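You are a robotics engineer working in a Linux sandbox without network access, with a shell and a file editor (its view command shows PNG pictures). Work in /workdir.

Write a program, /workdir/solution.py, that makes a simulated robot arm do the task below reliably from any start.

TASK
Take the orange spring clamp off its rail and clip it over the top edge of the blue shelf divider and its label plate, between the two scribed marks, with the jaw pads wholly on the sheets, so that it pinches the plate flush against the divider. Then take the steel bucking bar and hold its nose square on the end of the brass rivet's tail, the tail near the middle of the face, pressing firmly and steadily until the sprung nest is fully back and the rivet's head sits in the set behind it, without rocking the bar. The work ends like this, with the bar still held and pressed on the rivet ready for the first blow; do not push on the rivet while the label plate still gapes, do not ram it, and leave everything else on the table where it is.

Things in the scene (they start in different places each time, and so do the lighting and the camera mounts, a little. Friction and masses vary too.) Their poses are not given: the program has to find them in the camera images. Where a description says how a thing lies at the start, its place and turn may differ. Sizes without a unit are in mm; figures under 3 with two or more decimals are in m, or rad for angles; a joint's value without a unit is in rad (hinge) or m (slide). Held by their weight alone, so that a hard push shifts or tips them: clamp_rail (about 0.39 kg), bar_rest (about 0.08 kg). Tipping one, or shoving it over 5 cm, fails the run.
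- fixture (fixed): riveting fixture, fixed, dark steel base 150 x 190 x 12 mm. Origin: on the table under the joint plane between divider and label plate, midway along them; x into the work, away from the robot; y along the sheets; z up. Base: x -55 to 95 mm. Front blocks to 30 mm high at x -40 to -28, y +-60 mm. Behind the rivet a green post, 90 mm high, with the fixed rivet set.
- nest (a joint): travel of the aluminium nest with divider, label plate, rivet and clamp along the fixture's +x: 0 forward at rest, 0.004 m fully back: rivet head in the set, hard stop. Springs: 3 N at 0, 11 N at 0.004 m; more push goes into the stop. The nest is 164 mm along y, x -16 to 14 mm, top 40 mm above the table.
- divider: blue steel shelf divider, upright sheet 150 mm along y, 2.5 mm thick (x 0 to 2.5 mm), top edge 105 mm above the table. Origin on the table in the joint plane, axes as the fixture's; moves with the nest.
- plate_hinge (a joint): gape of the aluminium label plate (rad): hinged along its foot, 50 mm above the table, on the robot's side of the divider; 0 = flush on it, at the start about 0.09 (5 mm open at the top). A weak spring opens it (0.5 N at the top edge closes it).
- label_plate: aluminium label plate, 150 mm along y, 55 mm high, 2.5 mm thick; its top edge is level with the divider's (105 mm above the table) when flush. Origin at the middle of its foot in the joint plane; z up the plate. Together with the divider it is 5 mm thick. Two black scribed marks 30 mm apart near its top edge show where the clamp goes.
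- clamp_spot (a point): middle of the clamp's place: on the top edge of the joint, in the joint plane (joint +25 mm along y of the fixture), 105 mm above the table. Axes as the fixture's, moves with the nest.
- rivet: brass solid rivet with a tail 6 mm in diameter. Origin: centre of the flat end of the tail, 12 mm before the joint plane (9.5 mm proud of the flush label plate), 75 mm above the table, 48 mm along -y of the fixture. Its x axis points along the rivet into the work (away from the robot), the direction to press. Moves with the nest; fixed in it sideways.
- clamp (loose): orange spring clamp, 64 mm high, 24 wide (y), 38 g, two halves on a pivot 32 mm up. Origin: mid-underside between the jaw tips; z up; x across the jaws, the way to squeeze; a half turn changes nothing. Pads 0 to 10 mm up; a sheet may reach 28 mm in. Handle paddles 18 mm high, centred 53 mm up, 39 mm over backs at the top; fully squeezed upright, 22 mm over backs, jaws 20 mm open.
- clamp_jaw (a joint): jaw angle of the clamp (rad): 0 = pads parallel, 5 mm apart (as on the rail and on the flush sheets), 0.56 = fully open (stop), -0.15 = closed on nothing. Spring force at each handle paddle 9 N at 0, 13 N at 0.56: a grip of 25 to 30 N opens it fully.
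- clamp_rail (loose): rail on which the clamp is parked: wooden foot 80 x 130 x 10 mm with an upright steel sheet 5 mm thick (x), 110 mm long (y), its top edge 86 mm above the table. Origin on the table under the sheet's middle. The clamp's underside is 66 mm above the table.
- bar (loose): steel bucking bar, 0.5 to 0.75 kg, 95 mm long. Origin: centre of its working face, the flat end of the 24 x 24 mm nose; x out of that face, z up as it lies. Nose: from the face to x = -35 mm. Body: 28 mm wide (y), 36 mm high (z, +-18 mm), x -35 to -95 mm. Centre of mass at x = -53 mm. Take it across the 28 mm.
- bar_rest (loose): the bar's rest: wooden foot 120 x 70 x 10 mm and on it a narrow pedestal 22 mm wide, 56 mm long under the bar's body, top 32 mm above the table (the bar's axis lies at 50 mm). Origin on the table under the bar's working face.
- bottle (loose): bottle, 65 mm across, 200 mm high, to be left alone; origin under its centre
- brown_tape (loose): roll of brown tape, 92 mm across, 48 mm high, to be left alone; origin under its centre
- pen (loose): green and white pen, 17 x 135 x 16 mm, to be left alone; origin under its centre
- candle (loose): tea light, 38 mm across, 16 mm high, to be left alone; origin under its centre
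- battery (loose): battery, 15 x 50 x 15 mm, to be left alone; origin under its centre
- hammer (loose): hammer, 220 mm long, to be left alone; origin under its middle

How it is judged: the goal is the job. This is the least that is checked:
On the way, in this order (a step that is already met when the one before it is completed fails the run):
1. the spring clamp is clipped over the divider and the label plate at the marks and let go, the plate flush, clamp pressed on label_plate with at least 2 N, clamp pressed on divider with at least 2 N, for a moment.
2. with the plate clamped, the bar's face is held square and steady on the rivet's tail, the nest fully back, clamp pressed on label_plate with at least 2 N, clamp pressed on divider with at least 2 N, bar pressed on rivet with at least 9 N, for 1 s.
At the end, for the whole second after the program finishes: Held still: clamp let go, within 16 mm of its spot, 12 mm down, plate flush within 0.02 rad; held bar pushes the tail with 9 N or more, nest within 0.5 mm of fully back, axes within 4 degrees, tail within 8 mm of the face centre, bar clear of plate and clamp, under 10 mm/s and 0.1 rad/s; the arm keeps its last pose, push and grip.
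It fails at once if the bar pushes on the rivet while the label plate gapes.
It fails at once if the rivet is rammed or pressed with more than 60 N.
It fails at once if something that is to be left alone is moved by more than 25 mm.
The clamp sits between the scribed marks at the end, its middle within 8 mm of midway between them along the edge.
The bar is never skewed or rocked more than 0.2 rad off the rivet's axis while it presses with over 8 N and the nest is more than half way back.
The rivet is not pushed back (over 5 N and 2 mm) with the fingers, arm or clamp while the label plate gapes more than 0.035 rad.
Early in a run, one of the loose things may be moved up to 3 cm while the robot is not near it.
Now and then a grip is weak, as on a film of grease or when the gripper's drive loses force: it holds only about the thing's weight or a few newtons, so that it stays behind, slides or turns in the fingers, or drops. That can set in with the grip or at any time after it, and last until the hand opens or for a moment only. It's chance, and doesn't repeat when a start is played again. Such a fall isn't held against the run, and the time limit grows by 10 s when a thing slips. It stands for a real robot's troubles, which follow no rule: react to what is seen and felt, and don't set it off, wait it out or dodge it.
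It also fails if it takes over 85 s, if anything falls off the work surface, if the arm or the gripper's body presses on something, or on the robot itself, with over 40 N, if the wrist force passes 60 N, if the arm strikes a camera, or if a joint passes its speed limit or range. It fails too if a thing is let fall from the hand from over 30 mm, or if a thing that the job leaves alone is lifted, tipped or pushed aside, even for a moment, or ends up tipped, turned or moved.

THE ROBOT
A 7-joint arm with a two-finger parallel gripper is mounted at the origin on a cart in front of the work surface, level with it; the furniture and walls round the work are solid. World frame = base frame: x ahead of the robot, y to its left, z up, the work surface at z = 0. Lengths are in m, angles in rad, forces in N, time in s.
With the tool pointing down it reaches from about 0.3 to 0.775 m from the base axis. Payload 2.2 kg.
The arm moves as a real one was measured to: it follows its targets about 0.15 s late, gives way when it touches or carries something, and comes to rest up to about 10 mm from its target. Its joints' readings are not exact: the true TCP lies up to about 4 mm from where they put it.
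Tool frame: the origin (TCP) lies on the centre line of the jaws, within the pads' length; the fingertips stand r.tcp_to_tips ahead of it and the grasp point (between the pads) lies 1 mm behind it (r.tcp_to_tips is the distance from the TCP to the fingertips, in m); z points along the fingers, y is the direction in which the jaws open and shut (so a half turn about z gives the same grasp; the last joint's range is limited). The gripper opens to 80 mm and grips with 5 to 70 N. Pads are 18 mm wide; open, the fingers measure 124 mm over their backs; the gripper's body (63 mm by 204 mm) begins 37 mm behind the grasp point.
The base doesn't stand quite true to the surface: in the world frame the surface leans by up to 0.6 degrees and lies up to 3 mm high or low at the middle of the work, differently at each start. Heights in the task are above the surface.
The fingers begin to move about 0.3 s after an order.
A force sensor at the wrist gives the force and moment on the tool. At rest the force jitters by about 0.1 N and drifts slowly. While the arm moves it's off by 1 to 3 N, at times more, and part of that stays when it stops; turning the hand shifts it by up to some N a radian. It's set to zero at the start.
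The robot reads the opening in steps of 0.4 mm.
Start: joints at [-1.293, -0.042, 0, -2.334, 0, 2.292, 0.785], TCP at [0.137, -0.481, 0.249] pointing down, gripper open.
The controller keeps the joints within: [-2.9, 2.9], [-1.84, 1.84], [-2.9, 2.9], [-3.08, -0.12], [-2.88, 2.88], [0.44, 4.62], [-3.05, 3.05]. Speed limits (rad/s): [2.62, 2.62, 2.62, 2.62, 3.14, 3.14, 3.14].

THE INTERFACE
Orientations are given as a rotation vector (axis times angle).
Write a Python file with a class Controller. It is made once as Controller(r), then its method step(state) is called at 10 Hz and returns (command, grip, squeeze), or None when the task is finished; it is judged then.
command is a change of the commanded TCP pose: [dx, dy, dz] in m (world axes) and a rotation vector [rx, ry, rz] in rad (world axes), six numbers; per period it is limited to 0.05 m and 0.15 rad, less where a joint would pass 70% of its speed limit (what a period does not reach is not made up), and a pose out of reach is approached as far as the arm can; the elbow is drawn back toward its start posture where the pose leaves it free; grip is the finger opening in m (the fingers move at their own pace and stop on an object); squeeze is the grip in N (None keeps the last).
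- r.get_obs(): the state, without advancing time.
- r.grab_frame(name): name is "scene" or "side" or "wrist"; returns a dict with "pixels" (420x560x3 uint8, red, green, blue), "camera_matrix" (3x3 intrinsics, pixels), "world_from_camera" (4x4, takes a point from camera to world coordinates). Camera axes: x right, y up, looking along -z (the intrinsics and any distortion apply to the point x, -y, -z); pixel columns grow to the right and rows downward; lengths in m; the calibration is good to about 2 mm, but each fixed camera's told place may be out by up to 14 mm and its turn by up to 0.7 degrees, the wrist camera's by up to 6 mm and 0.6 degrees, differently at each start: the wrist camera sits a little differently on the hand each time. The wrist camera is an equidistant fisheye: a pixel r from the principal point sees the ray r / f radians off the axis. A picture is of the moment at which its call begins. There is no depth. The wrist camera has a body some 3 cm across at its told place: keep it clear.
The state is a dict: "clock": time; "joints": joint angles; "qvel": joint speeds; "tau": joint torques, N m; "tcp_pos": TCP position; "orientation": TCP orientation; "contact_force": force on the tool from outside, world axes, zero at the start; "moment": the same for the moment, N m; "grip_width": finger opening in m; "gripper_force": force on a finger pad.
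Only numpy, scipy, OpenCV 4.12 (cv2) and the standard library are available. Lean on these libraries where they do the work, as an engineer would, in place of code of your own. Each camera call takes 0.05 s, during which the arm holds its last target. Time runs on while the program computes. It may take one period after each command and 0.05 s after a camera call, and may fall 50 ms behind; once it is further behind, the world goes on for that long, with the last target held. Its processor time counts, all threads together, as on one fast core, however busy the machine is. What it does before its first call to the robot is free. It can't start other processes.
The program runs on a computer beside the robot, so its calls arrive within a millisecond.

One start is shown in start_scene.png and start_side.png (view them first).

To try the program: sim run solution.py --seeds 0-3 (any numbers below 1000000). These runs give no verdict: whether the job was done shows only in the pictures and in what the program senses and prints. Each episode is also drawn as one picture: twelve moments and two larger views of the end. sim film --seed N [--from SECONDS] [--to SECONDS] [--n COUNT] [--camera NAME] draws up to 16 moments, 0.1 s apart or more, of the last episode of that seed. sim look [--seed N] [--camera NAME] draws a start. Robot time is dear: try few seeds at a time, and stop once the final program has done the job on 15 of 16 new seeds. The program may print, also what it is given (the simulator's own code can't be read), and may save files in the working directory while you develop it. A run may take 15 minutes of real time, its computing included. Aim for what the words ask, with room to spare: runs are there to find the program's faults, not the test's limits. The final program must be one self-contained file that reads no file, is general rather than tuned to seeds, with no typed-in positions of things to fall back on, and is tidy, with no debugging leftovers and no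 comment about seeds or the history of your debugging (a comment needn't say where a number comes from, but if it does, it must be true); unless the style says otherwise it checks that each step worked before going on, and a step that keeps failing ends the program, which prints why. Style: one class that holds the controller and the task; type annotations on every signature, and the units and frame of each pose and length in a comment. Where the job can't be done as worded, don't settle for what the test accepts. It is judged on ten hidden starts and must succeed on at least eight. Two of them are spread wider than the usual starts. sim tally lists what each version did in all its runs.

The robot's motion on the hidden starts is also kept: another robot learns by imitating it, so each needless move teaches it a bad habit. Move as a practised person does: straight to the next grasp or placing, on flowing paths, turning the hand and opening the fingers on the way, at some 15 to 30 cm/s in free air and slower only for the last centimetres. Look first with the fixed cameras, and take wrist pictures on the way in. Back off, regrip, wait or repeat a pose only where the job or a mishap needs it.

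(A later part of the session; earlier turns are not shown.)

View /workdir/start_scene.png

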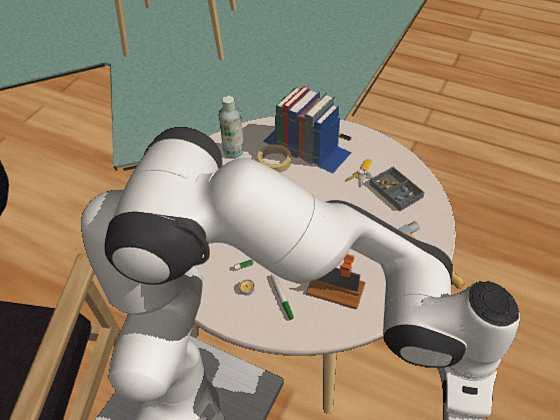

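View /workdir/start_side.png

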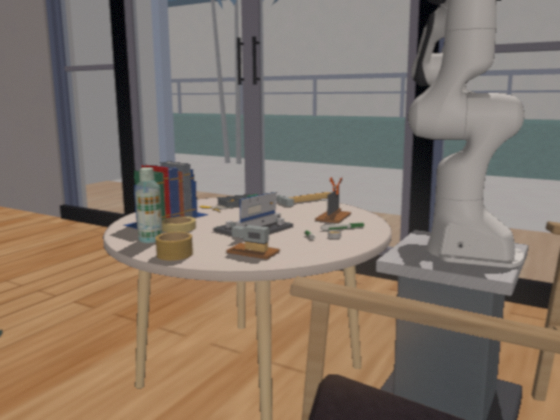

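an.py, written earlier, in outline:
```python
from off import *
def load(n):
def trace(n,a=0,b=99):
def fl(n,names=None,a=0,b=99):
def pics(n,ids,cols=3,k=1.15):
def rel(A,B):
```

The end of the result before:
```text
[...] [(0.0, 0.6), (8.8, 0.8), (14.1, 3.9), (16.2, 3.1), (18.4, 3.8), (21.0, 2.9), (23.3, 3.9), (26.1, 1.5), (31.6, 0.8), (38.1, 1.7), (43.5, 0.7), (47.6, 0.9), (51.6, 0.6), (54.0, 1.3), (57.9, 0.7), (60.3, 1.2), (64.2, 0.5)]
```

```bash
cd /workdir && export OMP_NUM_THREADS=1; python -c "
from an import *
trace(2418,49,52.3); fl(2418,['clamp'],48.5,52);fl(2418,['clamp'],14,31)
pics(2418,[40,41,45,97,98,99,58,60,84],3,1.0)
"
```

View /workdir/m.png

```text
49.04 f95  cpu   2 [473.6 -61.7  86.6] ref [479.2 -61.9  66.3] -1.37 err [  2.5   0.5   8.2  -0.2   3.4 -11.9] F [-0.5 -0.2 -0.7] w60.1 g0
49.14 f96  cpu  38 [477.1 -62.3  81.8] ref [480.1 -61.5  59.7] -1.37 err [ -1.7   1.1  -3.1   0.2   4.7 -16.4] F [ 0.6  0.2 -0.5] w60.1 g0
49.29 f96  cpu   3 [481.  -62.8  80. ] ref [480.1 -61.5  55.5] -1.37 err [ -2.8   1.  -11.2   0.3   2.7 -13.9] F [ 0.4 -0.4  0.3] w60.1 g0
49.39 f97  cpu  54 [481.1 -62.8  78.1] ref [479.5 -61.7  51. ] -1.37 err [ -1.    1.  -11.6   1.9   1.   -9.1] F [0.5 0.  0.8] w60.1 g0
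49.54 f97  cpu   3 [479.5 -62.6  69.9] ref [479.5 -61.7  49.7] -1.37 err [ 0.8  1.1 -7.2  0.7  0.1 -6.4] F [-0.2 -0.5  1.2] w60.1 g0
49.64 f97  cpu   2 [478.4 -62.5  63.6] ref [479.5 -61.7  49.7] -1.37 err [ 1.9  0.9 -4.7  0.6 -0.7 -2.4] F [-0.3 -0.4  0.4] w60.1 g0
49.74 f97  cpu   5 [478.  -62.3  57.8] ref [479.5 -61.7  49.7] -1.37 err [ 0.8  0.4 -3.8  0.1 -0.9 -2. ] F [-0.3 -0.5 -1.2] w60.1 g0
49.84 f97  cpu   4 [478.9 -62.1  54.5] ref [479.5 -61.7  49.7] -1.37 err [-0.7  0.2 -3.2 -1.1 -1.3 -1.2] F [-0.1  0.1 -0.2] w60.1 g0
49.94 f97  cpu   2 [480.1 -61.9  53.3] ref [479.5 -61.7  49.7] -1.37 err [-1.4  0.3 -3.2 -1.1 -1.5 -1. ] F [0.2 0.1 0.2] w60.1 g0
50.04 f97  cpu   1 [480.6 -61.9  52.9] ref [479.5 -61.7  49.7] -1.37 err [-1.1  0.2 -3.  -1.2 -1.6 -0.7] F [ 0.2  0.3 -0.1] w60.1 g0
50.14 f97  cpu   2 [480.4 -61.9  52.4] ref [479.5 -61.7  49.7] -1.37 err [-0.9  0.1 -2.3 -1.3 -1.7 -0.4] F [ 0.1 -0.1  0.4] w60.1 g0
50.24 f97  cpu   2 [480.2 -61.8  51.6] ref [479.5 -61.7  49.7] -1.37 err [-0.7  0.1 -1.3 -0.8 -1.8 -0.2] F [-0.4  0.3  0.3] w60.1 g0
50.34 f97  cpu   1 [480.  -61.8  50.7] ref [479.5 -61.7  49.7] -1.37 err [-0.4  0.  -0.3 -1.  -1.9  0.3] F [ 0.1 -0.2 -0. ] w60.1 g0
50.44 f97  cpu   3 [479.8 -61.8  49.9] ref [479.5 -61.7  49.7] -1.37 err [-0.3  0.2  0.2 -0.9 -1.6  0.1] F [ 0.2  0.2 -0.1] w60.1 g0
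50.54 f97  cpu   0 [479.8 -61.8  49.5] ref [479.5 -61.7  49.7] -1.37 err [-0.4  0.1  0.3 -1.4 -1.5  0. ] F [-0.  -0.2 -0.1] w53.7 g0
50.64 f97  cpu   0 [479.9 -61.8  49.5] ref [479.5 -61.7  49.7] -1.37 err [-0.5  0.1  0.1 -1.2 -1.4 -0.5] F [ 0.2 -0.3  0.1] w44.2 g0
50.74 f97  cpu   3 [482.6 -61.9  51.2] ref [479.5 -61.7  49.7] -1.37 err [ -6.5   0.   -3.2  -2.5   3.4 -15.9] F [1.7 0.9 7. ] w34.8 g12
50.84 f97  cpu   0 [485.4 -61.   52.6] ref [479.5 -61.7  49.7] -1.37 err [ -7.1  -1.1  -3.5  -4.    3.  -17.2] F [3.3 1.1 4.8] w24.6 g12
50.94 f97  cpu   1 [485.2 -60.9  52.5] ref [479.5 -61.7  49.7] -1.37 err [ -5.7  -1.   -3.   -4.6   2.3 -13.7] F [-0.3 -0.5 10. ] w21.5 g45
51.04 f97  cpu  30 [485.1 -60.9  52.4] ref [479.5 -61.7  55.7] -1.37 err [ -5.8  -0.8  -2.9  -3.7   2.2 -13.9] F [ 0.4 -1.  10.5] w21.5 g45
51.14 f98  cpu  46 [484.9 -60.9  52.3] ref [479.5 -61.7  78.1] -1.37 err [ -5.4  -0.8  -2.7  -3.9   2.3 -13.5] F [ 1.5 -0.9 12.3] w21.5 g45
51.29 f98  cpu   2 [483.3 -60.7  52.4] ref [479.5 -61.7  99.1] -1.37 err [-1.3 -1.3 -0.3  5.9 -5.1  5.3] F [ 5.3 -1.2  7.3] w21.5 g45
51.39 f99  cpu  34 [477.8 -60.1  54.1] ref [479.5 -61.7  78.1] -1.37 err [  9.   -2.8   7.8  12.9 -18.5  46.8] F [ 0.5  1.  -2.2] w21.5 g45
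51.54 f99  cpu   0 [475.6 -59.8  73.1] ref [479.5 -61.7  78.1] -1.37 err [  2.4  -2.    0.6  12.9 -11.   23.6] F [-1.1  1.   1. ] w21.5 g45
51.64 f100 cpu 628 [478.8 -60.2  82.8] ref [479.5 -61.7  78.1] -1.37 err [-2.  -1.1  6.3 12.7  0.  -5.8] F [0.7 0.6 1.9] w21.5 g45
51.91 f100 cpu   1 [478.1 -60.4  75.3] ref [479.5 -61.7  78.1] -1.37 err [ 1.  -1.3  3.5 10.3  1.  -5. ] F [ 0.2 -0.3 -0.5] w21.5 g45
52.01 f100 cpu   2 [478.3 -60.5  75.2] ref [479.5 -61.7  78.1] -1.37 err [ 1.2 -1.2  2.9  7.8  0.2 -3.6] F [ 0.1  0.  -0.3] w21.5 g45
52.11 f100 cpu   0 [478.3 -60.5  75.2] ref [479.5 -61.7  78.1] -1.37 err [ 1.1 -1.2  2.8  5.8  0.3 -4.2] F [-0.  -0.  -0.3] w21.5 g45
52.21 f100 cpu   3 [478.7 -60.6  75.4] ref [479.5 -61.7  78.1] -1.37 err [ 0.3 -1.1  2.5  2.9  1.  -5.4] F [ 0.1 -0.2 -0.5] w28.0 g9
f94 48.64 clamp     85/94/94 0.90 [478.5 -61.   -4.1] [0.198 0.    0.014]
f95 48.89 clamp     76/93/93 0.82 [479.1 -61.2  -5.8] [0.199 0.001 0.013]
f96 49.14 clamp     92/94/94 0.98 [479.9 -60.9  -4.7] [0.198 0.002 0.012]
f97 49.39 clamp     98/101/101 0.97 [479.2 -61.1  -4.3] [0.198 0.002 0.012]
f98 51.14 clamp   H 7/98/98 0.07 [-0.5  6.9 60.6] [-1.564 -0.011  0.001]
f98 51.14 clamp   H 14/95/95 0.15 [ 2.7  6.3 67.2] [-1.567 -0.006 -0.008]
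f99 51.39 clamp   H 5/98/98 0.05 [-0.5  6.9 60.5] [-1.565 -0.014  0.003]
f99 51.39 clamp   H 13/96/96 0.14 [ 8.9  6.2 67.9] [-1.559 -0.007 -0.058]
f100 51.64 clamp   H 13/47/47 0.28 [-26.6   6.4  57. ] [-1.58  -0.011  0.646]
f100 51.64 clamp   H 18/52/52 0.35 [-21.2   6.4  60.1] [-1.578 -0.01   0.546]
f100 51.64 clamp   H 17/69/69 0.25 [-32.    6.4  51.6] [-1.588 -0.007  0.861]
f100 51.64 clamp   H 18/66/66 0.27 [-37.8   6.3  46.9] [-1.585 -0.009  0.908]
f100 51.64 clamp   H 15/65/65 0.23 [-12.    6.4  64.1] [-1.575 -0.008  0.418]
f100 51.64 clamp   H 21/77/77 0.27 [-43.8   6.6  39.8] [-1.591 -0.005  1.07 ]
f100 51.64 clamp   H 12/66/66 0.18 [-6.8  6.5 65.4] [-1.571 -0.009  0.376]
f100 51.64 clamp   H 20/78/78 0.26 [-43.    6.6  39. ] [-1.59  -0.009  1.076]
f40 14.14 clamp     19/41/41 0.46 [571.9 209.8  56.7] [ 0.122 -0.015  0.84 ]
f40 14.14 clamp     10/60/60 0.17 [571.6 189.3  56.1] [0.24  0.02  0.414]
f40 14.14 clamp     12/108/108 0.11 [575.4 149.5  55.2] [ 0.171  0.042 -0.412]
f40 14.14 clamp     9/60/60 0.15 [574.3 173.   55.9] [0.308 0.022 0.208]
f40 14.14 clamp     16/41/41 0.38 [573.2 198.6  57.1] [0.143 0.005 0.592]
f40 14.14 clamp     26/81/81 0.32 [609.9 142.1   6.1] [ 1.432  1.315 -0.385]
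f40 14.14 clamp     7/46/46 0.15 [559.3 202.9   0.4] [ 0.403 -0.008 -0.019]
f40 14.14 clamp     7/46/46 0.15 [559.3 202.9   0.4] [-2.739  0.008  0.019]
f40 14.14 clamp     27/80/80 0.34 [610.4 142.3   6. ] [1.909 1.323 0.024]
f40 14.14 clamp     5/25/25 0.20 [563.5 179.6  13.9] [2.743 0.004 1.561]
f40 14.14 clamp     6/46/46 0.13 [560.4 196.5  -1.5] [-2.582  0.016 -0.036]
f40 14.14 clamp     6/46/46 0.13 [560.4 196.5  -1.5] [ 0.56  -0.016  0.036]
f40 14.14 clamp     7/66/66 0.11 [575.7 135.1   5. ] [2.209 1.328 0.081]
f40 14.14 clamp     14/49/49 0.25 [530.7 220.1   5.4] [-1.203  1.371 -0.028]
f40 14.14 clamp     16/41/41 0.39 [548.5 197.2   0.1] [-1.334 -0.01  -0.029]
f40 14.14 clamp     19/82/82 0.23 [548.7 129.    5.1] [1.629 1.327 0.07 ]
f40 14.14 clamp     15/53/53 0.28 [538.5 198.3  -1.2] [1.497 0.028 0.1  ]
f40 14.14 clamp     21/61/61 0.30 [539.  177.3   0.7] [1.796 0.022 0.284]
f40 14.14 clamp     16/41/41 0.39 [548.5 197.2   0.1] [1.807 0.01  0.029]
f40 14.14 clamp     15/53/53 0.28 [538.5 198.3  -1.2] [-1.645 -0.028 -0.1  ]
f40 14.14 clamp     21/61/61 0.30 [539.  177.3   0.7] [-1.345 -0.022 -0.284]
f40 14.14 clamp     21/74/74 0.28 [539.4 182.5   8.4] [ 1.556  1.345 -0.026]
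f40 14.14 clamp     27/54/54 0.50 [521.6 266.9   9.1] [-1.732  1.44  -0.498]
f40 14.14 clamp     6/24/24 0.25 [564.7 190.6  14.8] [-2.707 -0.058  1.546]
f40 14.14 clamp     24/77/77 0.31 [540.1 181.9   9.7] [2.031 1.351 0.393]
f40 14.14 clamp     9/49/49 0.18 [527.  240.8  11.3] [-1.302  1.272 -0.137]
f40 14.14 clamp     6/42/42 0.14 [561.4 190.    6.7] [2.26  1.329 0.143]
f40 14.14 clamp     15/54/54 0.28 [527.9 268.7   6.8] [-1.33   1.321  0.206]
f40 14.14 clamp     5/33/33 0.15 [562.6 192.6  16.3] [-2.954 -0.016  1.514]
f41 16.16 clamp     16/59/59 0.27 [566.1 221.1  58.5] [0.212 0.006 0.646]
f41 16.16 clamp     13/58/58 0.22 [568.4 223.6  69.4] [ 0.197 -0.096  0.781]
f41 16.16 clamp     23/95/95 0.24 [579.2 162.1  65.8] [ 0.296 -0.05  -0.776]
f41 16.16 clamp     14/63/63 0.22 [573.8 205.5  60. ] [ 0.086 -0.091  0.431]
f41 16.16 clamp     34/132/132 0.26 [579.7 158.4  64.9] [ 0.297 -0.017 -0.56 ]
f41 16.16 clamp     27/110/110 0.25 [576.6 165.7  55.9] [ 0.276 -0.027 -0.353]
f41 16.16 clamp     25/93/93 0.27 [571.7 185.7  53.8] [ 0.224 -0.034  0.051]
f41 16.16 clamp     22/89/89 0.25 [569.6 193.1  55.8] [ 0.207 -0.021  0.22 ]
f41 16.16 clamp     17/63/63 0.25 [539.4 177.4   2. ] [-1.354 -0.02  -0.23 ]
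f41 16.16 clamp     11/38/38 0.29 [563.6 189.4  15.4] [-2.722 -0.122  1.538]
f41 16.16 clamp     4/49/49 0.08 [561.8 206.3   8.3] [ 1.148  1.317 -0.062]
f41 16.16 clamp     17/53/53 0.25 [541.4 176.3   0.5] [1.651 0.054 0.14 ]
f41 16.16 clamp     17/53/53 0.25 [541.4 176.3   0.5] [-1.49  -0.054 -0.14 ]
f41 16.16 clamp     2/51/51 0.04 [552.6 208.3   8.1] [ 0.953  1.315 -0.059]
f41 16.16 clamp     16/65/65 0.25 [594.4 216.5   7.1] [-1.229  1.329  0.189]
f41 16.16 clamp     17/63/63 0.25 [539.4 177.4   2. ] [1.788 0.02  0.23 ]
f41 16.16 clamp     23/83/83 0.28 [538.3 190.7   9.8] [1.945 1.342 0.254]
f41 16.16 clamp     23/59/59 0.39 [534.2 208.2   0.3] [1.661 0.06  0.149]
f41 16.16 clamp     23/59/59 0.39 [534.2 208.2   0.3] [-1.481 -0.06  -0.149]
f41 16.16 clamp     20/65/65 0.31 [535.8 209.3  -0.3] [-1.607 -0.053 -0.065]
f41 16.16 clamp     15/57/57 0.25 [525.6 245.    7. ] [-1.648  1.336 -0.407]
f41 16.16 clamp     16/64/64 0.25 [529.  227.6   7.2] [-1.237  1.336 -0.049]
f41 16.16 clamp     20/65/65 0.31 [535.8 209.3  -0.3] [1.535 0.053 0.065]
f41 16.16 clamp     17/62/62 0.27 [536.2 210.   -0.2] [1.386 0.034 0.017]
f41 16.16 clamp     22/61/61 0.36 [534.7 207.6   1.2] [-1.484 -0.061 -0.144]
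f41 16.16 clamp     22/61/61 0.36 [534.7 207.6   1.2] [1.657 0.061 0.144]
f41 16.16 clamp     26/64/64 0.41 [532.8 207.7   2.2] [1.8   0.016 0.237]
f41 16.16 clamp     23/48/48 0.48 [520.4 268.9   7.5] [-1.75   1.315 -0.498]
f41 16.16 clamp     30/61/61 0.49 [520.8 266.9   9.4] [-1.91   1.234 -0.635]
f41 16.16 clamp     26/64/64 0.41 [532.8 207.7   2.2] [-1.341 -0.016 -0.237]
f41 16.16 clamp     29/77/77 0.38 [535.7 192.7   7.3] [1.676 1.339 0.073]
f41 16.16 clamp     12/49/49 0.24 [538.9 210.8   0.1] [1.585 0.006 0.034]
f42 18.38 clamp     20/81/81 0.25 [534.3 204.1   1.9] [1.507 0.023 0.044]
f42 18.38 clamp     20/81/81 0.25 [534.3 204.1   1.9] [-1.634 -0.023 -0.044]
f42 18.38 clamp     20/71/71 0.28 [534.4 204.9   1. ] [1.48  0.037 0.041]
f42 18.38 clamp     9/36/36 0.25 [578.9 183.6  17.6] [-2.348  0.024  1.584]
f42 18.38 clamp     20/71/71 0.28 [534.4 204.9   1. ] [-1.662 -0.037 -0.041]
f42 18.38 clamp     24/77/77 0.31 [534.3 202.    3. ] [-1.375 -0.035  0.025]
f42 18.38 clamp     18/67/67 0.27 [559.6 196.5   7.1] [ 1.851  1.349 -0.134]
f42 18.38 clamp     18/44/44 0.41 [570.6 203.1  17.5] [-2.452 -0.001  1.587]
f42 18.38 clamp     9/32/32 0.28 [571.8 211.9  14.1] [-2.387  0.025  1.59 ]
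f42 18.38 clamp     14/37/37 0.38 [563.8 283.4  13.6] [-0.505  0.115  1.506]
f42 18.38 clamp     11/40/40 0.28 [557.2 263.5  14.3] [-0.256 -0.041  1.563]
f42 18.38 clamp     8/34/34 0.24 [588.7 280.    9.3] [-1.523  1.331  0.048]
f42 18.38 clamp     15/54/54 0.28 [582.4 230.1  15.9] [-1.788 -0.01   1.623]
f42 18.38 clamp     24/54/54 0.44 [593.5 200.9   8.9] [ 1.751  1.362 -0.098]
f42 18.38 clamp     12/83/83 0.14 [598.5 205.9  15.6] [ 3.121 -0.003  1.58 ]
f42 18.38 clamp     6/53/53 0.11 [553.6 288.6  12.8] [1.01  0.002 1.571]
f42 18.38 clamp     36/97/97 0.37 [328.6 335.7  17.8] [ 2.5   -0.025  1.678]
f42 18.38 clamp     33/84/84 0.39 [327.7 340.5  15. ] [ 2.353 -0.001  1.589]
f42 18.38 clamp     16/70/70 0.23 [318.6 371.8  15.3] [ 1.932 -0.     1.635]
f42 18.38 clamp     18/64/64 0.28 [313.8 383.8  16.8] [ 2.152 -0.003  1.668]
f42 18.38 clamp     31/72/72 0.43 [310.7 401.6  10.7] [-0.756  1.333  0.28 ]
f42 18.38 clamp     19/71/71 0.27 [318.7 375.1  15. ] [1.741 0.022 1.599]
f42 18.38 clamp     32/80/80 0.40 [315.2 405.5  11.5] [-0.573  1.336  0.581]
f42 18.38 clamp     29/94/94 0.31 [334.7 328.2  15.1] [ 2.955 -0.044  1.663]
f43 21.00 clamp     13/97/97 0.13 [574.5 158.1  82.6] [ 0.158 -0.054  0.174]
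f43 21.00 clamp     5/59/59 0.08 [572.4 151.9  82.1] [0.173 0.051 0.596]
f43 21.00 clamp     17/52/52 0.33 [564.9 169.5  16.5] [ 2.794 -0.058  1.559]
f43 21.00 clamp     32/77/77 0.42 [595.6 210.7   1.6] [-1.36  -0.014 -0.049]
f43 21.00 clamp     32/77/77 0.42 [595.6 210.7   1.6] [1.782 0.014 0.049]
f43 21.00 clamp     20/46/46 0.43 [569.5 165.5  14.9] [ 2.895 -0.043  1.618]
f43 21.00 clamp     32/77/77 0.42 [595.6 210.6   1.9] [-1.351 -0.007 -0.05 ]
f43 21.00 clamp     32/77/77 0.42 [595.6 210.8   1.3] [1.775 0.019 0.047]
f43 21.00 clamp     20/71/71 0.28 [593.9 214.8  -0.8] [ 2.156  0.007 -0.05 ]
f43 21.00 clamp     18/78/78 0.23 [594.4 212.7   1.5] [-0.975 -0.033  0.038]
f43 21.00 clamp     22/50/50 0.44 [581.3 279.8   7.6] [-1.532  1.345 -0.16 ]
f43 21.00 clamp     32/78/78 0.41 [596.1 209.    2.9] [1.783 0.025 0.048]
f43 21.00 clamp     17/51/51 0.33 [562.9 175.5  17.3] [ 2.776 -0.041  1.574]
f43 21.00 clamp     32/78/78 0.41 [596.1 209.    2.9] [-1.358 -0.025 -0.048]
f43 21.00 clamp     14/61/61 0.23 [553.1 271.9   8.1] [-1.014  1.255 -0.269]
f43 21.00 clamp     13/54/54 0.24 [546.1 267.    8.9] [-0.606  1.293  0.013]
f43 21.00 clamp     9/70/70 0.13 [567. 276.   8.] [-1.021  1.301 -0.066]
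f43 21.00 clamp     32/90/90 0.36 [599.2 197.1   8.4] [2.136 1.305 0.319]
f43 21.00 clamp     15/40/40 0.38 [534.  200.1   6.4] [-0.855  1.289  0.155]
f43 21.00 clamp     24/80/80 0.30 [555.5 130.    6.9] [2.114 1.359 0.32 ]
f43 21.00 clamp     6/64/64 0.09 [580.1 135.6   5.7] [2.43  1.331 0.144]
f43 21.00 clamp     15/41/41 0.31 [535.4 203.6   6.6] [-1.307  1.351 -0.186]
f43 21.00 clamp     12/57/57 0.21 [556.2 161.1  -0.8] [-1.025  0.002 -0.004]
f43 21.00 clamp     16/71/71 0.23 [561.9 145.4   1.6] [ 1.957  0.033 -0.009]
f43 21.00 clamp     12/57/57 0.21 [556.2 161.1  -0.8] [ 2.116 -0.002  0.004]
f43 21.00 clamp     16/71/71 0.23 [561.9 145.4   1.6] [-1.185 -0.033  0.009]
f44 23.29 clamp     23/70/70 0.33 [597.2 161.2   0.3] [0.214 0.004 0.041]
f44 23.29 clamp     7/51/51 0.14 [573.5 210.7   7.2] [-1.204  1.333 -0.036]
f44 23.29 clamp     23/70/70 0.33 [596.6 161.1   1. ] [0.211 0.015 0.043]
f44 23.29 clamp     24/74/74 0.32 [595.1 218.7   8.1] [-1.539  1.322 -0.135]
f44 23.29 clamp     23/73/73 0.32 [603.9 170.9   1. ] [ 1.776 -0.024  0.016]
f44 23.29 clamp     6/58/58 0.10 [556.8 159.9   2.6] [-1.084  0.018  0.063]
f44 23.29 clamp     16/62/62 0.26 [576.9 158.8  -0.2] [ 0.568 -0.04  -0.046]
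f44 23.29 clamp     16/66/66 0.24 [553.3 150.6   6.9] [ 0.139  1.335 -0.073]
f44 23.29 clamp     18/50/50 0.36 [575.2 155.3   0.5] [-2.984 -0.001 -0.034]
f44 23.29 clamp     20/51/51 0.39 [575.1 155.6   0.5] [-2.927 -0.002 -0.021]
f44 23.29 clamp     18/50/50 0.36 [575.2 155.3   0.5] [0.157 0.001 0.034]
f44 23.29 clamp     14/50/50 0.28 [577.  148.8  -0.6] [ 3.006 -0.01  -0.008]
f44 23.29 clamp     14/50/50 0.28 [577.  148.8  -0.6] [-0.136  0.01   0.008]
f44 23.29 clamp     8/49/49 0.16 [577.3 146.3   0.1] [ 2.787 -0.006 -0.033]
f44 23.29 clamp     20/51/51 0.39 [575.1 155.6   0.5] [0.215 0.002 0.021]
f44 23.29 clamp     7/58/58 0.12 [564.7 138.    6.6] [2.182 1.336 0.075]
f44 23.29 clamp     12/51/51 0.24 [539.9 420.   12.3] [2.603 1.332 0.061]
f44 23.29 clamp     15/66/66 0.23 [540.3 437.6  16.1] [-1.611 -0.029  1.523]
f44 23.29 clamp     17/57/57 0.30 [548.1 433.3  16.8] [-1.771 -0.009  1.569]
f44 23.29 clamp     11/54/54 0.20 [551.2 420.4  11.5] [2.879 1.353 0.13 ]
f44 23.29 clamp     7/44/44 0.16 [483.6 477.8  13.5] [-0.794  1.3   -0.023]
f44 23.29 clamp     15/56/56 0.27 [534.  418.9  10.5] [2.437 1.342 0.106]
f44 23.29 clamp     13/62/62 0.21 [550.3 424.8  17.4] [-1.963  0.012  1.593]
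f44 23.29 clamp     16/57/57 0.28 [530.8 414.8  11.5] [ 2.162  1.334 -0.001]
f45 26.13 clamp     66/82/82 0.80 [589.2 -90.4  12.2] [-3.045  1.333 -0.077]
f45 26.13 clamp     37/75/75 0.49 [ 519.5 -105.4    7.2] [ 0.014  1.273 -0.205]
f45 26.13 clamp     29/59/59 0.49 [560.9 -96.3  -5.9] [ 0.173 -0.034 -0.012]
f45 26.13 clamp     34/60/60 0.57 [570.7 -94.6  -7.3] [-2.972  0.043  0.015]
f45 26.13 clamp     58/76/76 0.76 [589.1 -90.3   2.9] [-3.138  1.283 -0.151]
f45 26.13 clamp     33/60/60 0.55 [560.4 -94.4  -7.2] [ 0.109 -0.04   0.052]
f45 26.13 clamp     33/60/60 0.55 [560.4 -94.4  -7.2] [-3.033  0.04  -0.052]
f45 26.13 clamp     62/73/73 0.85 [589.5 -90.4  12.8] [-2.823  1.438  0.134]
f46 26.59 clamp     64/70/70 0.91 [589.9 -90.2  13.8] [-3.055  1.413 -0.085]
f47 26.84 clamp     45/79/79 0.57 [589.9 -90.7  14.7] [-3.055  1.416 -0.084]
f48 27.09 clamp     49/80/80 0.61 [589.5 -91.5  14.9] [-3.067  1.418 -0.096]
f49 27.34 clamp     45/80/80 0.56 [589.3 -92.   15.1] [-3.082  1.422 -0.11 ]
f50 27.59 clamp     54/79/79 0.68 [589.3 -92.5  15.6] [-3.093  1.427 -0.12 ]
f51 27.84 clamp     53/64/64 0.83 [589.9 -93.   16.4] [-3.132  1.467 -0.158]
f52 28.09 clamp     31/44/44 0.70 [590.6 -93.6  16.4] [-3.133  1.468 -0.16 ]
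f53 28.34 clamp     63/66/66 0.95 [590.2 -93.4  17.5] [-3.141  1.475 -0.167]
f54 28.59 clamp     63/67/67 0.94 [590.6 -93.3  17.5] [ 3.141  1.472 -0.17 ]
f55 28.84 clamp     71/72/72 0.99 [590.6 -93.4  16.9] [-3.127  1.469 -0.155]
f56 29.09 clamp     60/71/72 0.85 [591.4 -92.5  16.2] [-3.115  1.475 -0.141]
f57 29.34 clamp     50/55/71 0.91 [591.7 -92.2  16.5] [-3.11   1.472 -0.137]
f58 29.59 clamp     41/48/66 0.85 [591.4 -92.2  16.6] [-3.109  1.47  -0.136]
f59 29.84 clamp     42/50/71 0.84 [591.3 -91.9  16.7] [-3.119  1.469 -0.146]
```

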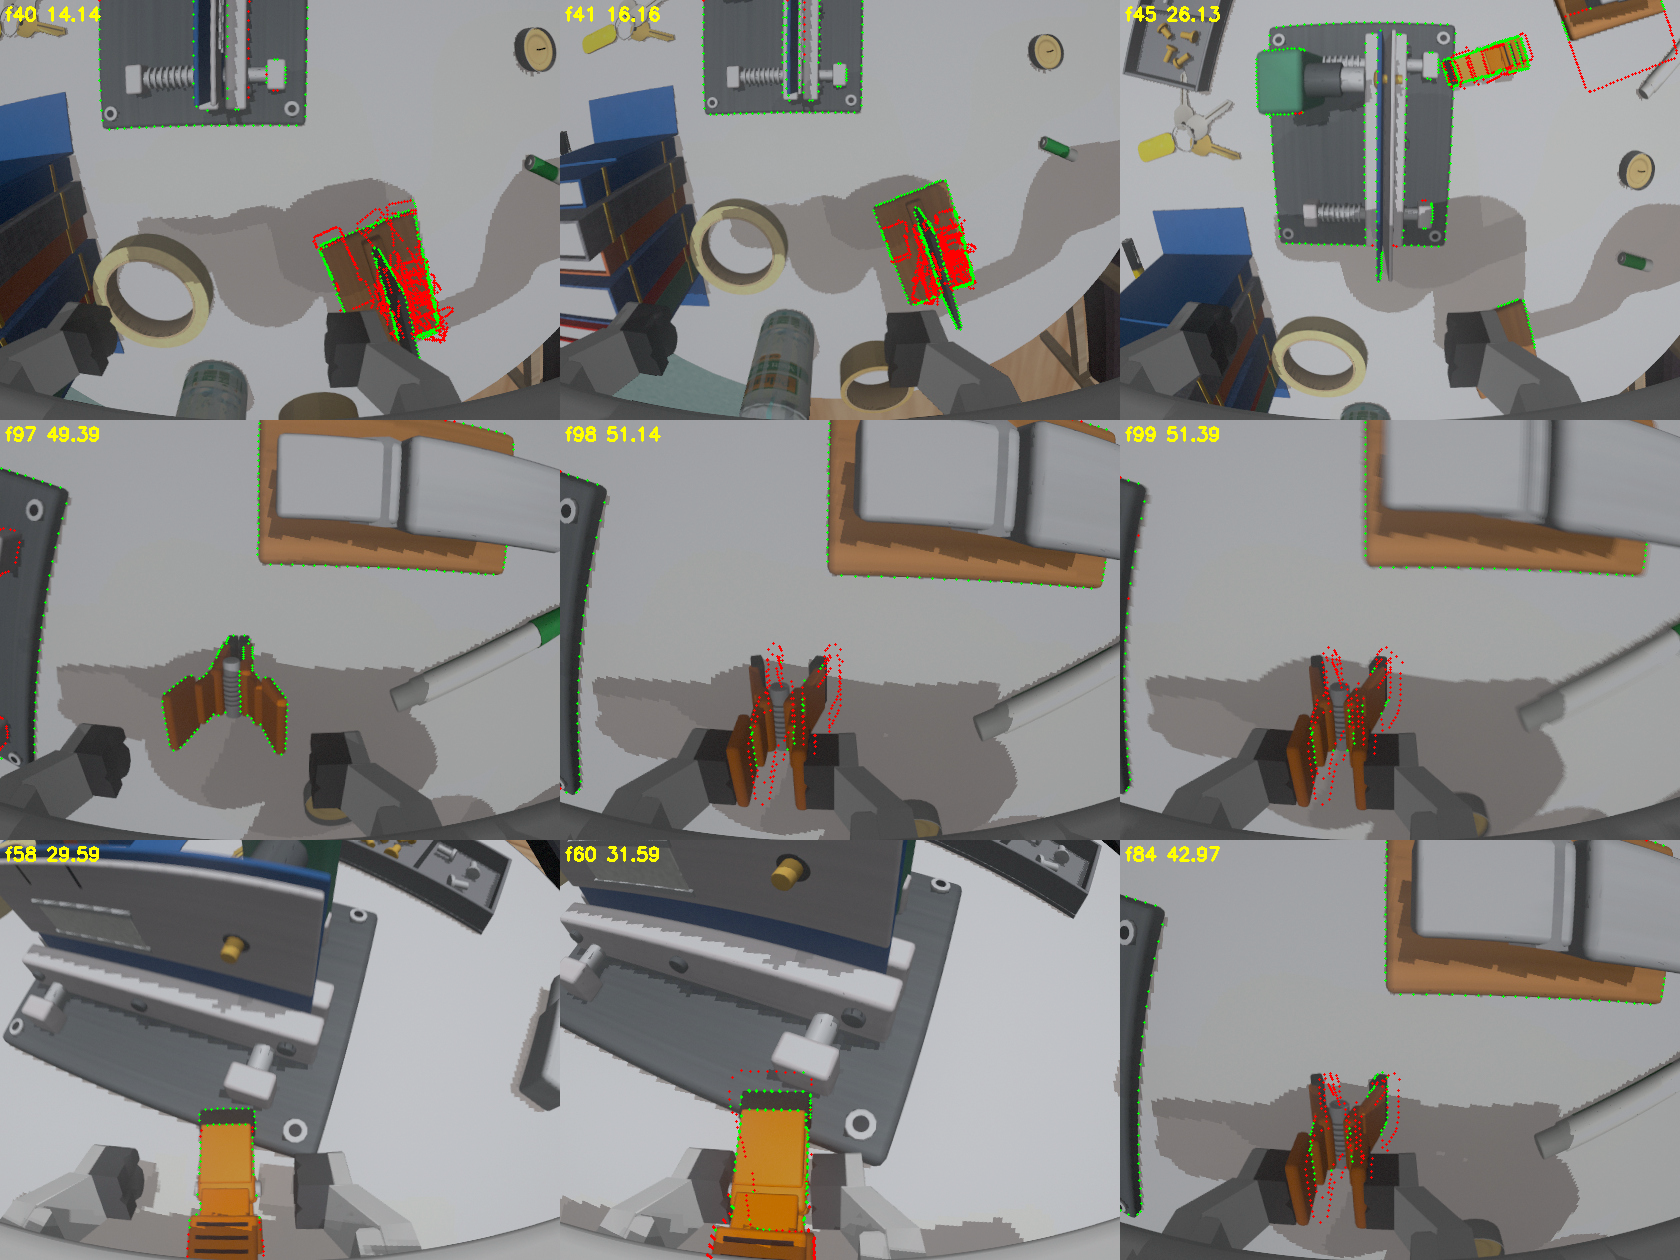

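```bash
cd /workdir && export OMP_NUM_THREADS=1; python -c "
from an import *
log,fr,fits=load(2425)
print([(i,round(f[1]['clock'],1)) for i,f in enumerate(fr) if f[0]=='wrist' and 16<f[1]['clock']<36])
print([(round(L['st']['clock'],1),round(L['cpu'],1)) for L in log if L['cpu']>.3])
ids=[i for i,f in enumerate(fr) if f[0]=='wrist' and 17.2<f[1]['clock']<36][:6]
for i in ids: print(i,[(round(f.share,2),f.count,(f.pose[:3,3]*1e3).round().tolist()) for j,n,f,t,h in fits if j==i and n=='bar' and f.share>.5])
pics(2425,ids,3,1.0)
trace(2421,20.3,25); 
log,fr,fits=load(2418)
c=S.Controller(R());I=[]
for i in (40,41,45,97,1,22,122):
    c.robot.o,c.robot.f=fr[i][1:];v=c._view(fr[i][0]);p=c._plan(v)
    lg=cv2.remap(v.log,p.pixels,None,cv2.INTER_LINEAR)-c.white[v.camera]
    o=(lg[...,0]-lg[...,2])*p.seen*c.reachable
    print(i,fr[i][0],o.max().round(2),c.grid.reshape(-1,3)[o.argmax()],np.sort(o.ravel())[-200::20].round(2))
"
```

View /workdir/m.png

```text
[(50, 16.1), (51, 16.3), (52, 16.6), (53, 16.8), (54, 18.6), (55, 21.0), (56, 23.7), (57, 26.7), (58, 29.6), (59, 32.7), (60, 34.0), (61, 34.1), (62, 34.4), (63, 34.6), (64, 34.9), (65, 35.1), (66, 35.4), (67, 35.6)]
[(0.0, 0.5), (16.8, 0.8), (18.6, 5.9), (21.0, 5.8), (23.7, 5.8), (26.7, 5.9), (29.6, 5.3), (32.7, 5.8)]
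54 [(np.float64(0.53), 55, [486.0, -137.0, 45.0])]
55 []
56 [(np.float64(0.94), 32, [469.0, 190.0, 46.0])]
57 [(np.float64(0.53), 10, [608.0, -98.0, 11.0]), (np.float64(0.92), 12, [613.0, -8.0, 17.0]), (np.float64(1.0), 17, [602.0, -63.0, 11.0])]
58 []
59 [(np.float64(0.58), 63, [388.0, -161.0, 15.0]), (np.float64(0.84), 91, [484.0, -158.0, 42.0]), (np.float64(0.89), 97, [481.0, -152.0, 14.0]), (np.float64(0.65), 68, [484.0, -158.0, 45.0]), (np.float64(0.55), 58, [387.0, -161.0, 14.0]), (np.float64(0.57), 60, [389.0, -161.0, 14.0])]
20.43 f62  cpu   3 [566.8 -48.5  77.3] ref [585.  -51.4  77.4] -0.14 err [ -0.1  -0.5   0.2   2.8 -13.4  -3.6] F [-7.9  0.4 -3.6] w27.6 g70
20.53 f62  cpu   6 [567.5 -48.6  77.4] ref [587.9 -51.8  77.4] -0.14 err [ -0.1  -0.4   0.1   3.3 -14.3  -3.9] F [-9.   1.  -3.6] w27.6 g70
20.63 f62  cpu   2 [569.3 -48.9  77.2] ref [590.9 -52.2  77.4] -0.14 err [-0.1 -0.4  0.6  3.3 -9.4 -3.8] F [-8.   0.1 -5.6] w28.0 g70
20.73 f63  cpu  55 [571.9 -49.2  76.5] ref [593.9 -52.6  77.4] -0.14 err [-0.  -0.3  1.4  3.6 -6.9 -3.9] F [-7.6 -0.1 -5.3] w28.0 g70
20.88 f63  cpu   3 [576.4 -49.9  75.7] ref [548.8 -46.5  77.4] -0.14 err [-0.1 -0.5  2.1  3.5 -2.9 -4. ] F [-7.6  0.4 -6.3] w28.0 g70
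20.98 f63  cpu   2 [578.5 -50.2  75.2] ref [548.8 -46.5  77.4] -0.14 err [-0.  -0.4  3.   3.6 -3.8 -3.8] F [-3.4  0.1 -5.5] w28.0 g70
21.08 f63  cpu   0 [570.3 -49.   71.7] ref [548.8 -46.5  77.4] -0.14 err [ -0.   -0.1   9.6   3.2 -18.   -3.8] F [ 2.  -0.2 -4.5] w28.0 g70
21.18 f64  cpu 816 [556.3 -46.9  68.4] ref [548.4 -47.   77.8] -0.14 err [  0.   -0.8   9.1   2.6 -17.5  -5.2] F [-2.1  0.3 -6.2] w28.0 g70
21.49 f65  cpu  53 [551.  -45.7  79.1] ref [542.  -54.1  78.2] -0.14 err [-1.9 -0.8 -2.1  3.3 -3.4 -7.2] F [ 0.6  0.1 -5.2] w28.0 g70
21.64 f65  cpu   4 [551.1 -45.7  80.1] ref [535.2 -61.7  78. ] -0.14 err [-2.8 -0.7 -3.2  3.3  0.7 -7.3] F [ 0.1 -0.2 -4.8] w28.0 g70
21.74 f66  cpu  34 [550.1 -48.3  80.4] ref [519.4 -79.4  77.6] -0.14 err [-0.6  1.  -2.  13.2  0.5 -5.9] F [ 0.5  0.  -5.8] w28.0 g70
21.89 f66  cpu   6 [539.9 -59.1  79.4] ref [513.  -86.6  74.3] -0.14 err [  6.9   5.7  -0.4  22.2 -19.1  -2.9] F [ 0.5  0.4 -5.3] w28.0 g70
21.99 f67  cpu  36 [528.5 -68.8  79.4] ref [510.2 -89.8  62.2] -0.14 err [ 15.    5.5  -1.2  20.  -54.6  -2.8] F [-0.   2.8 -4.5] w28.0 g70
22.14 f67  cpu   8 [514.  -85.8  82.1] ref [510. -90.  55.] -0.14 err [ 8.1  7.1 -6.1 27.8  7.6 -6.8] F [-1.  -2.  -4.7] w28.0 g70
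22.24 f68  cpu  37 [510.9 -89.6  79.6] ref [510. -90.  43.] -0.14 err [ 1.7  1.9 -5.1 28.3 50.6 -4.9] F [-0.7 -1.2 -3.7] w28.0 g70
22.39 f68  cpu   4 [515.  -87.6  69. ] ref [510.  -90.   41.8] -0.14 err [-9.3 -2.9 -4.5 22.7 74.4 -5.9] F [ 0.1 -0.1 -5.4] w28.0 g70
22.49 f69  cpu  31 [518.  -86.4  61.4] ref [510. -90.  40.] -0.14 err [-8.8 -4.1 -4.1 18.8 64.3 -6.7] F [ 0.6  0.3 -5.3] w28.0 g70
22.64 f69  cpu   4 [517.1 -86.2  50. ] ref [510.  -90.   38.8] -0.14 err [-7.2 -3.6 -3.7 14.5 48.3 -7. ] F [-0.2  0.4 -6.5] w28.0 g70
22.74 f70  cpu  46 [517.4 -86.5  46.8] ref [510.  -90.   32.6] -0.14 err [-7.5 -3.1 -4.  11.2 46.6 -4.3] F [ 0.2 -0.7 -6.1] w28.0 g70
22.89 f70  cpu   7 [516.6 -87.2  44.2] ref [510. -90.  30.] -0.14 err [-3.6 -2.8 -3.3  6.1 26.3 -1.2] F [ 2.3 -0.7 -4.5] w28.0 g70
22.99 f71  cpu  52 [508.2 -86.8  41.2] ref [510.  -90.   28.5] -0.14 err [ 13.2  -4.1  -0.9  -1.2 -54.5   1.9] F [ 1.1 -0.4 -3.7] w28.0 g70
23.14 f71  cpu   3 [500.8 -88.   33.5] ref [510.  -90.   28.5] -0.14 err [ 10.5  -1.3   1.   -1.3 -46.2   6.4] F [-0.7  0.2 -3.4] w28.0 g70
23.24 f71  cpu   4 [502.2 -89.2  32.2] ref [510.  -90.   28.5] -0.14 err [  7.    0.   -2.4  -4.7 -42.3   8.8] F [-0.6  0.9 -4.8] w28.0 g70
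23.34 f71  cpu   4 [507.4 -90.8  31.5] ref [510.  -90.   28.5] -0.14 err [-1.5  1.9 -2.3 -2.9 14.2  9.7] F [ 0.9 -0.9 -4.6] w28.0 g70
23.44 f71  cpu   0 [511.2 -91.7  31. ] ref [510.  -90.   28.5] -0.14 err [-2.8  2.1 -2.8 -2.2 18.4  9.6] F [ 0.1  0.1 -3.5] w28.0 g70
23.54 f71  cpu   2 [511.8 -91.8  31.1] ref [510.  -90.   28.5] -0.14 err [-1.6  1.8 -2.6 -1.8 15.8  9.2] F [ 0.5 -0.1 -4. ] w28.0 g70
23.64 f71  cpu   2 [511.2 -91.6  30.9] ref [510.  -90.   28.5] -0.14 err [-0.5  1.4 -2.4 -2.2 10.7  9.2] F [ 0.8 -0.7 -4. ] w28.0 g70
23.74 f71  cpu   4 [510.4 -91.5  30.6] ref [510.  -90.   28.5] -0.14 err [ 0.3  1.3 -1.9 -2.   5.6  8.9] F [ 0.5 -0.8 -3. ] w28.0 g70
23.84 f71  cpu   4 [510.1 -91.5  30.4] ref [510.  -90.   28.5] -0.14 err [ 0.2  1.5 -1.8 -2.   3.   9. ] F [ 0.8 -0.2 -2.2] w28.0 g70
23.94 f71  cpu   3 [510.1 -91.5  30.1] ref [510.  -90.   28.5] -0.14 err [-0.   1.5 -1.4 -2.1  1.8  9.3] F [ 0.8  0.1 -2.6] w28.0 g70
24.04 f71  cpu   4 [510.1 -91.5  29.9] ref [510.  -90.   28.5] -0.14 err [ 0.   1.5 -1.3 -2.1 -0.4  8.9] F [ 0.7 -0.2 -1.8] w27.6 g70
24.14 f71  cpu   2 [510.2 -91.5  29.8] ref [510.  -90.   28.5] -0.14 err [-0.1  1.5 -1.4 -2.1 -0.4  9. ] F [ 0.7 -0.  -1.5] w27.6 g70
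24.24 f71  cpu   2 [510.2 -91.5  29.8] ref [510.  -90.   28.5] -0.14 err [-0.3  1.5 -1.3 -1.9  0.1  8.9] F [ 0.7  0.  -1.2] w27.6 g70
24.34 f71  cpu   2 [510.1 -91.6  29.9] ref [510.  -90.   28.5] -0.14 err [-0.1  1.8 -1.5 -1.2 -1.2  9.2] F [ 0.3 -0.1  0.1] w33.6 g0
24.44 f71  cpu   4 [510.1 -91.8  29.9] ref [510.  -90.   28.5] -0.14 err [-0.2  1.9 -1.6 -1.1 -0.9  8.5] F [ 0.1 -0.2 -0. ] w43.5 g0
24.54 f71  cpu   0 [510.1 -91.7  29.9] ref [510.  -90.   28.5] -0.14 err [ 0.   1.7 -1.4 -0.8 -1.4  7.4] F [ 0.  -0.1  0.2] w52.9 g0
24.64 f71  cpu   4 [510.1 -91.3  29.8] ref [510.  -90.   28.5] -0.14 err [-0.1  1.  -1.3 -2.5 -1.1  6. ] F [ 0.3 -0.2  0.7] w55.6 g0
24.74 f71  cpu   2 [510.  -90.9  29.5] ref [510.  -90.   34.5] -0.14 err [ 0.3  0.7 -0.6 -2.7 -2.5  4.7] F [ 0.1 -0.1  0.6] w55.9 g0
24.84 f71  cpu   2 [509.8 -90.6  29.1] ref [510.  -90.   46.5] -0.14 err [ 0.3  0.5 -0.4 -2.8 -3.   3.5] F [ 0.  -0.   0.3] w55.9 g0
24.94 f71  cpu   7 [509.6 -90.5  28.7] ref [510.  -90.   64.5] -0.14 err [ 0.5  0.5  2.  -2.6 -4.1  3. ] F [-0.1  0.2 -0.5] w55.9 g0
40 wrist 0.95 [0.58 0.21 0.01] [0.11 0.13 0.28 0.34 0.39 0.42 0.58 0.73 0.81 0.87]
41 wrist 0.91 [0.53 0.21 0.01] [0.49 0.54 0.56 0.58 0.6  0.65 0.7  0.76 0.79 0.84]
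45 wrist 2.09 [ 0.55 -0.09  0.01] [0.11 0.12 0.12 0.12 0.26 0.32 0.39 0.62 0.94 1.07]
97 wrist 1.61 [ 0.45 -0.02  0.01] [0.02 0.03 0.07 0.08 0.08 0.09 0.09 0.1  0.84 1.01]
1 scene 1.49 [ 0.45 -0.12  0.01] [0.63 0.64 0.65 0.67 0.69 0.73 0.78 0.82 1.24 1.34]
22 scene 2.81 [0.67 0.24 0.01] [0.8  0.81 0.82 0.86 1.06 1.24 1.3  1.33 1.36 1.41]
122 scene 2.4 [ 0.48 -0.07  0.01] [0.79 0.8  0.81 0.82 0.88 1.22 1.29 1.32 1.33 1.38]
```

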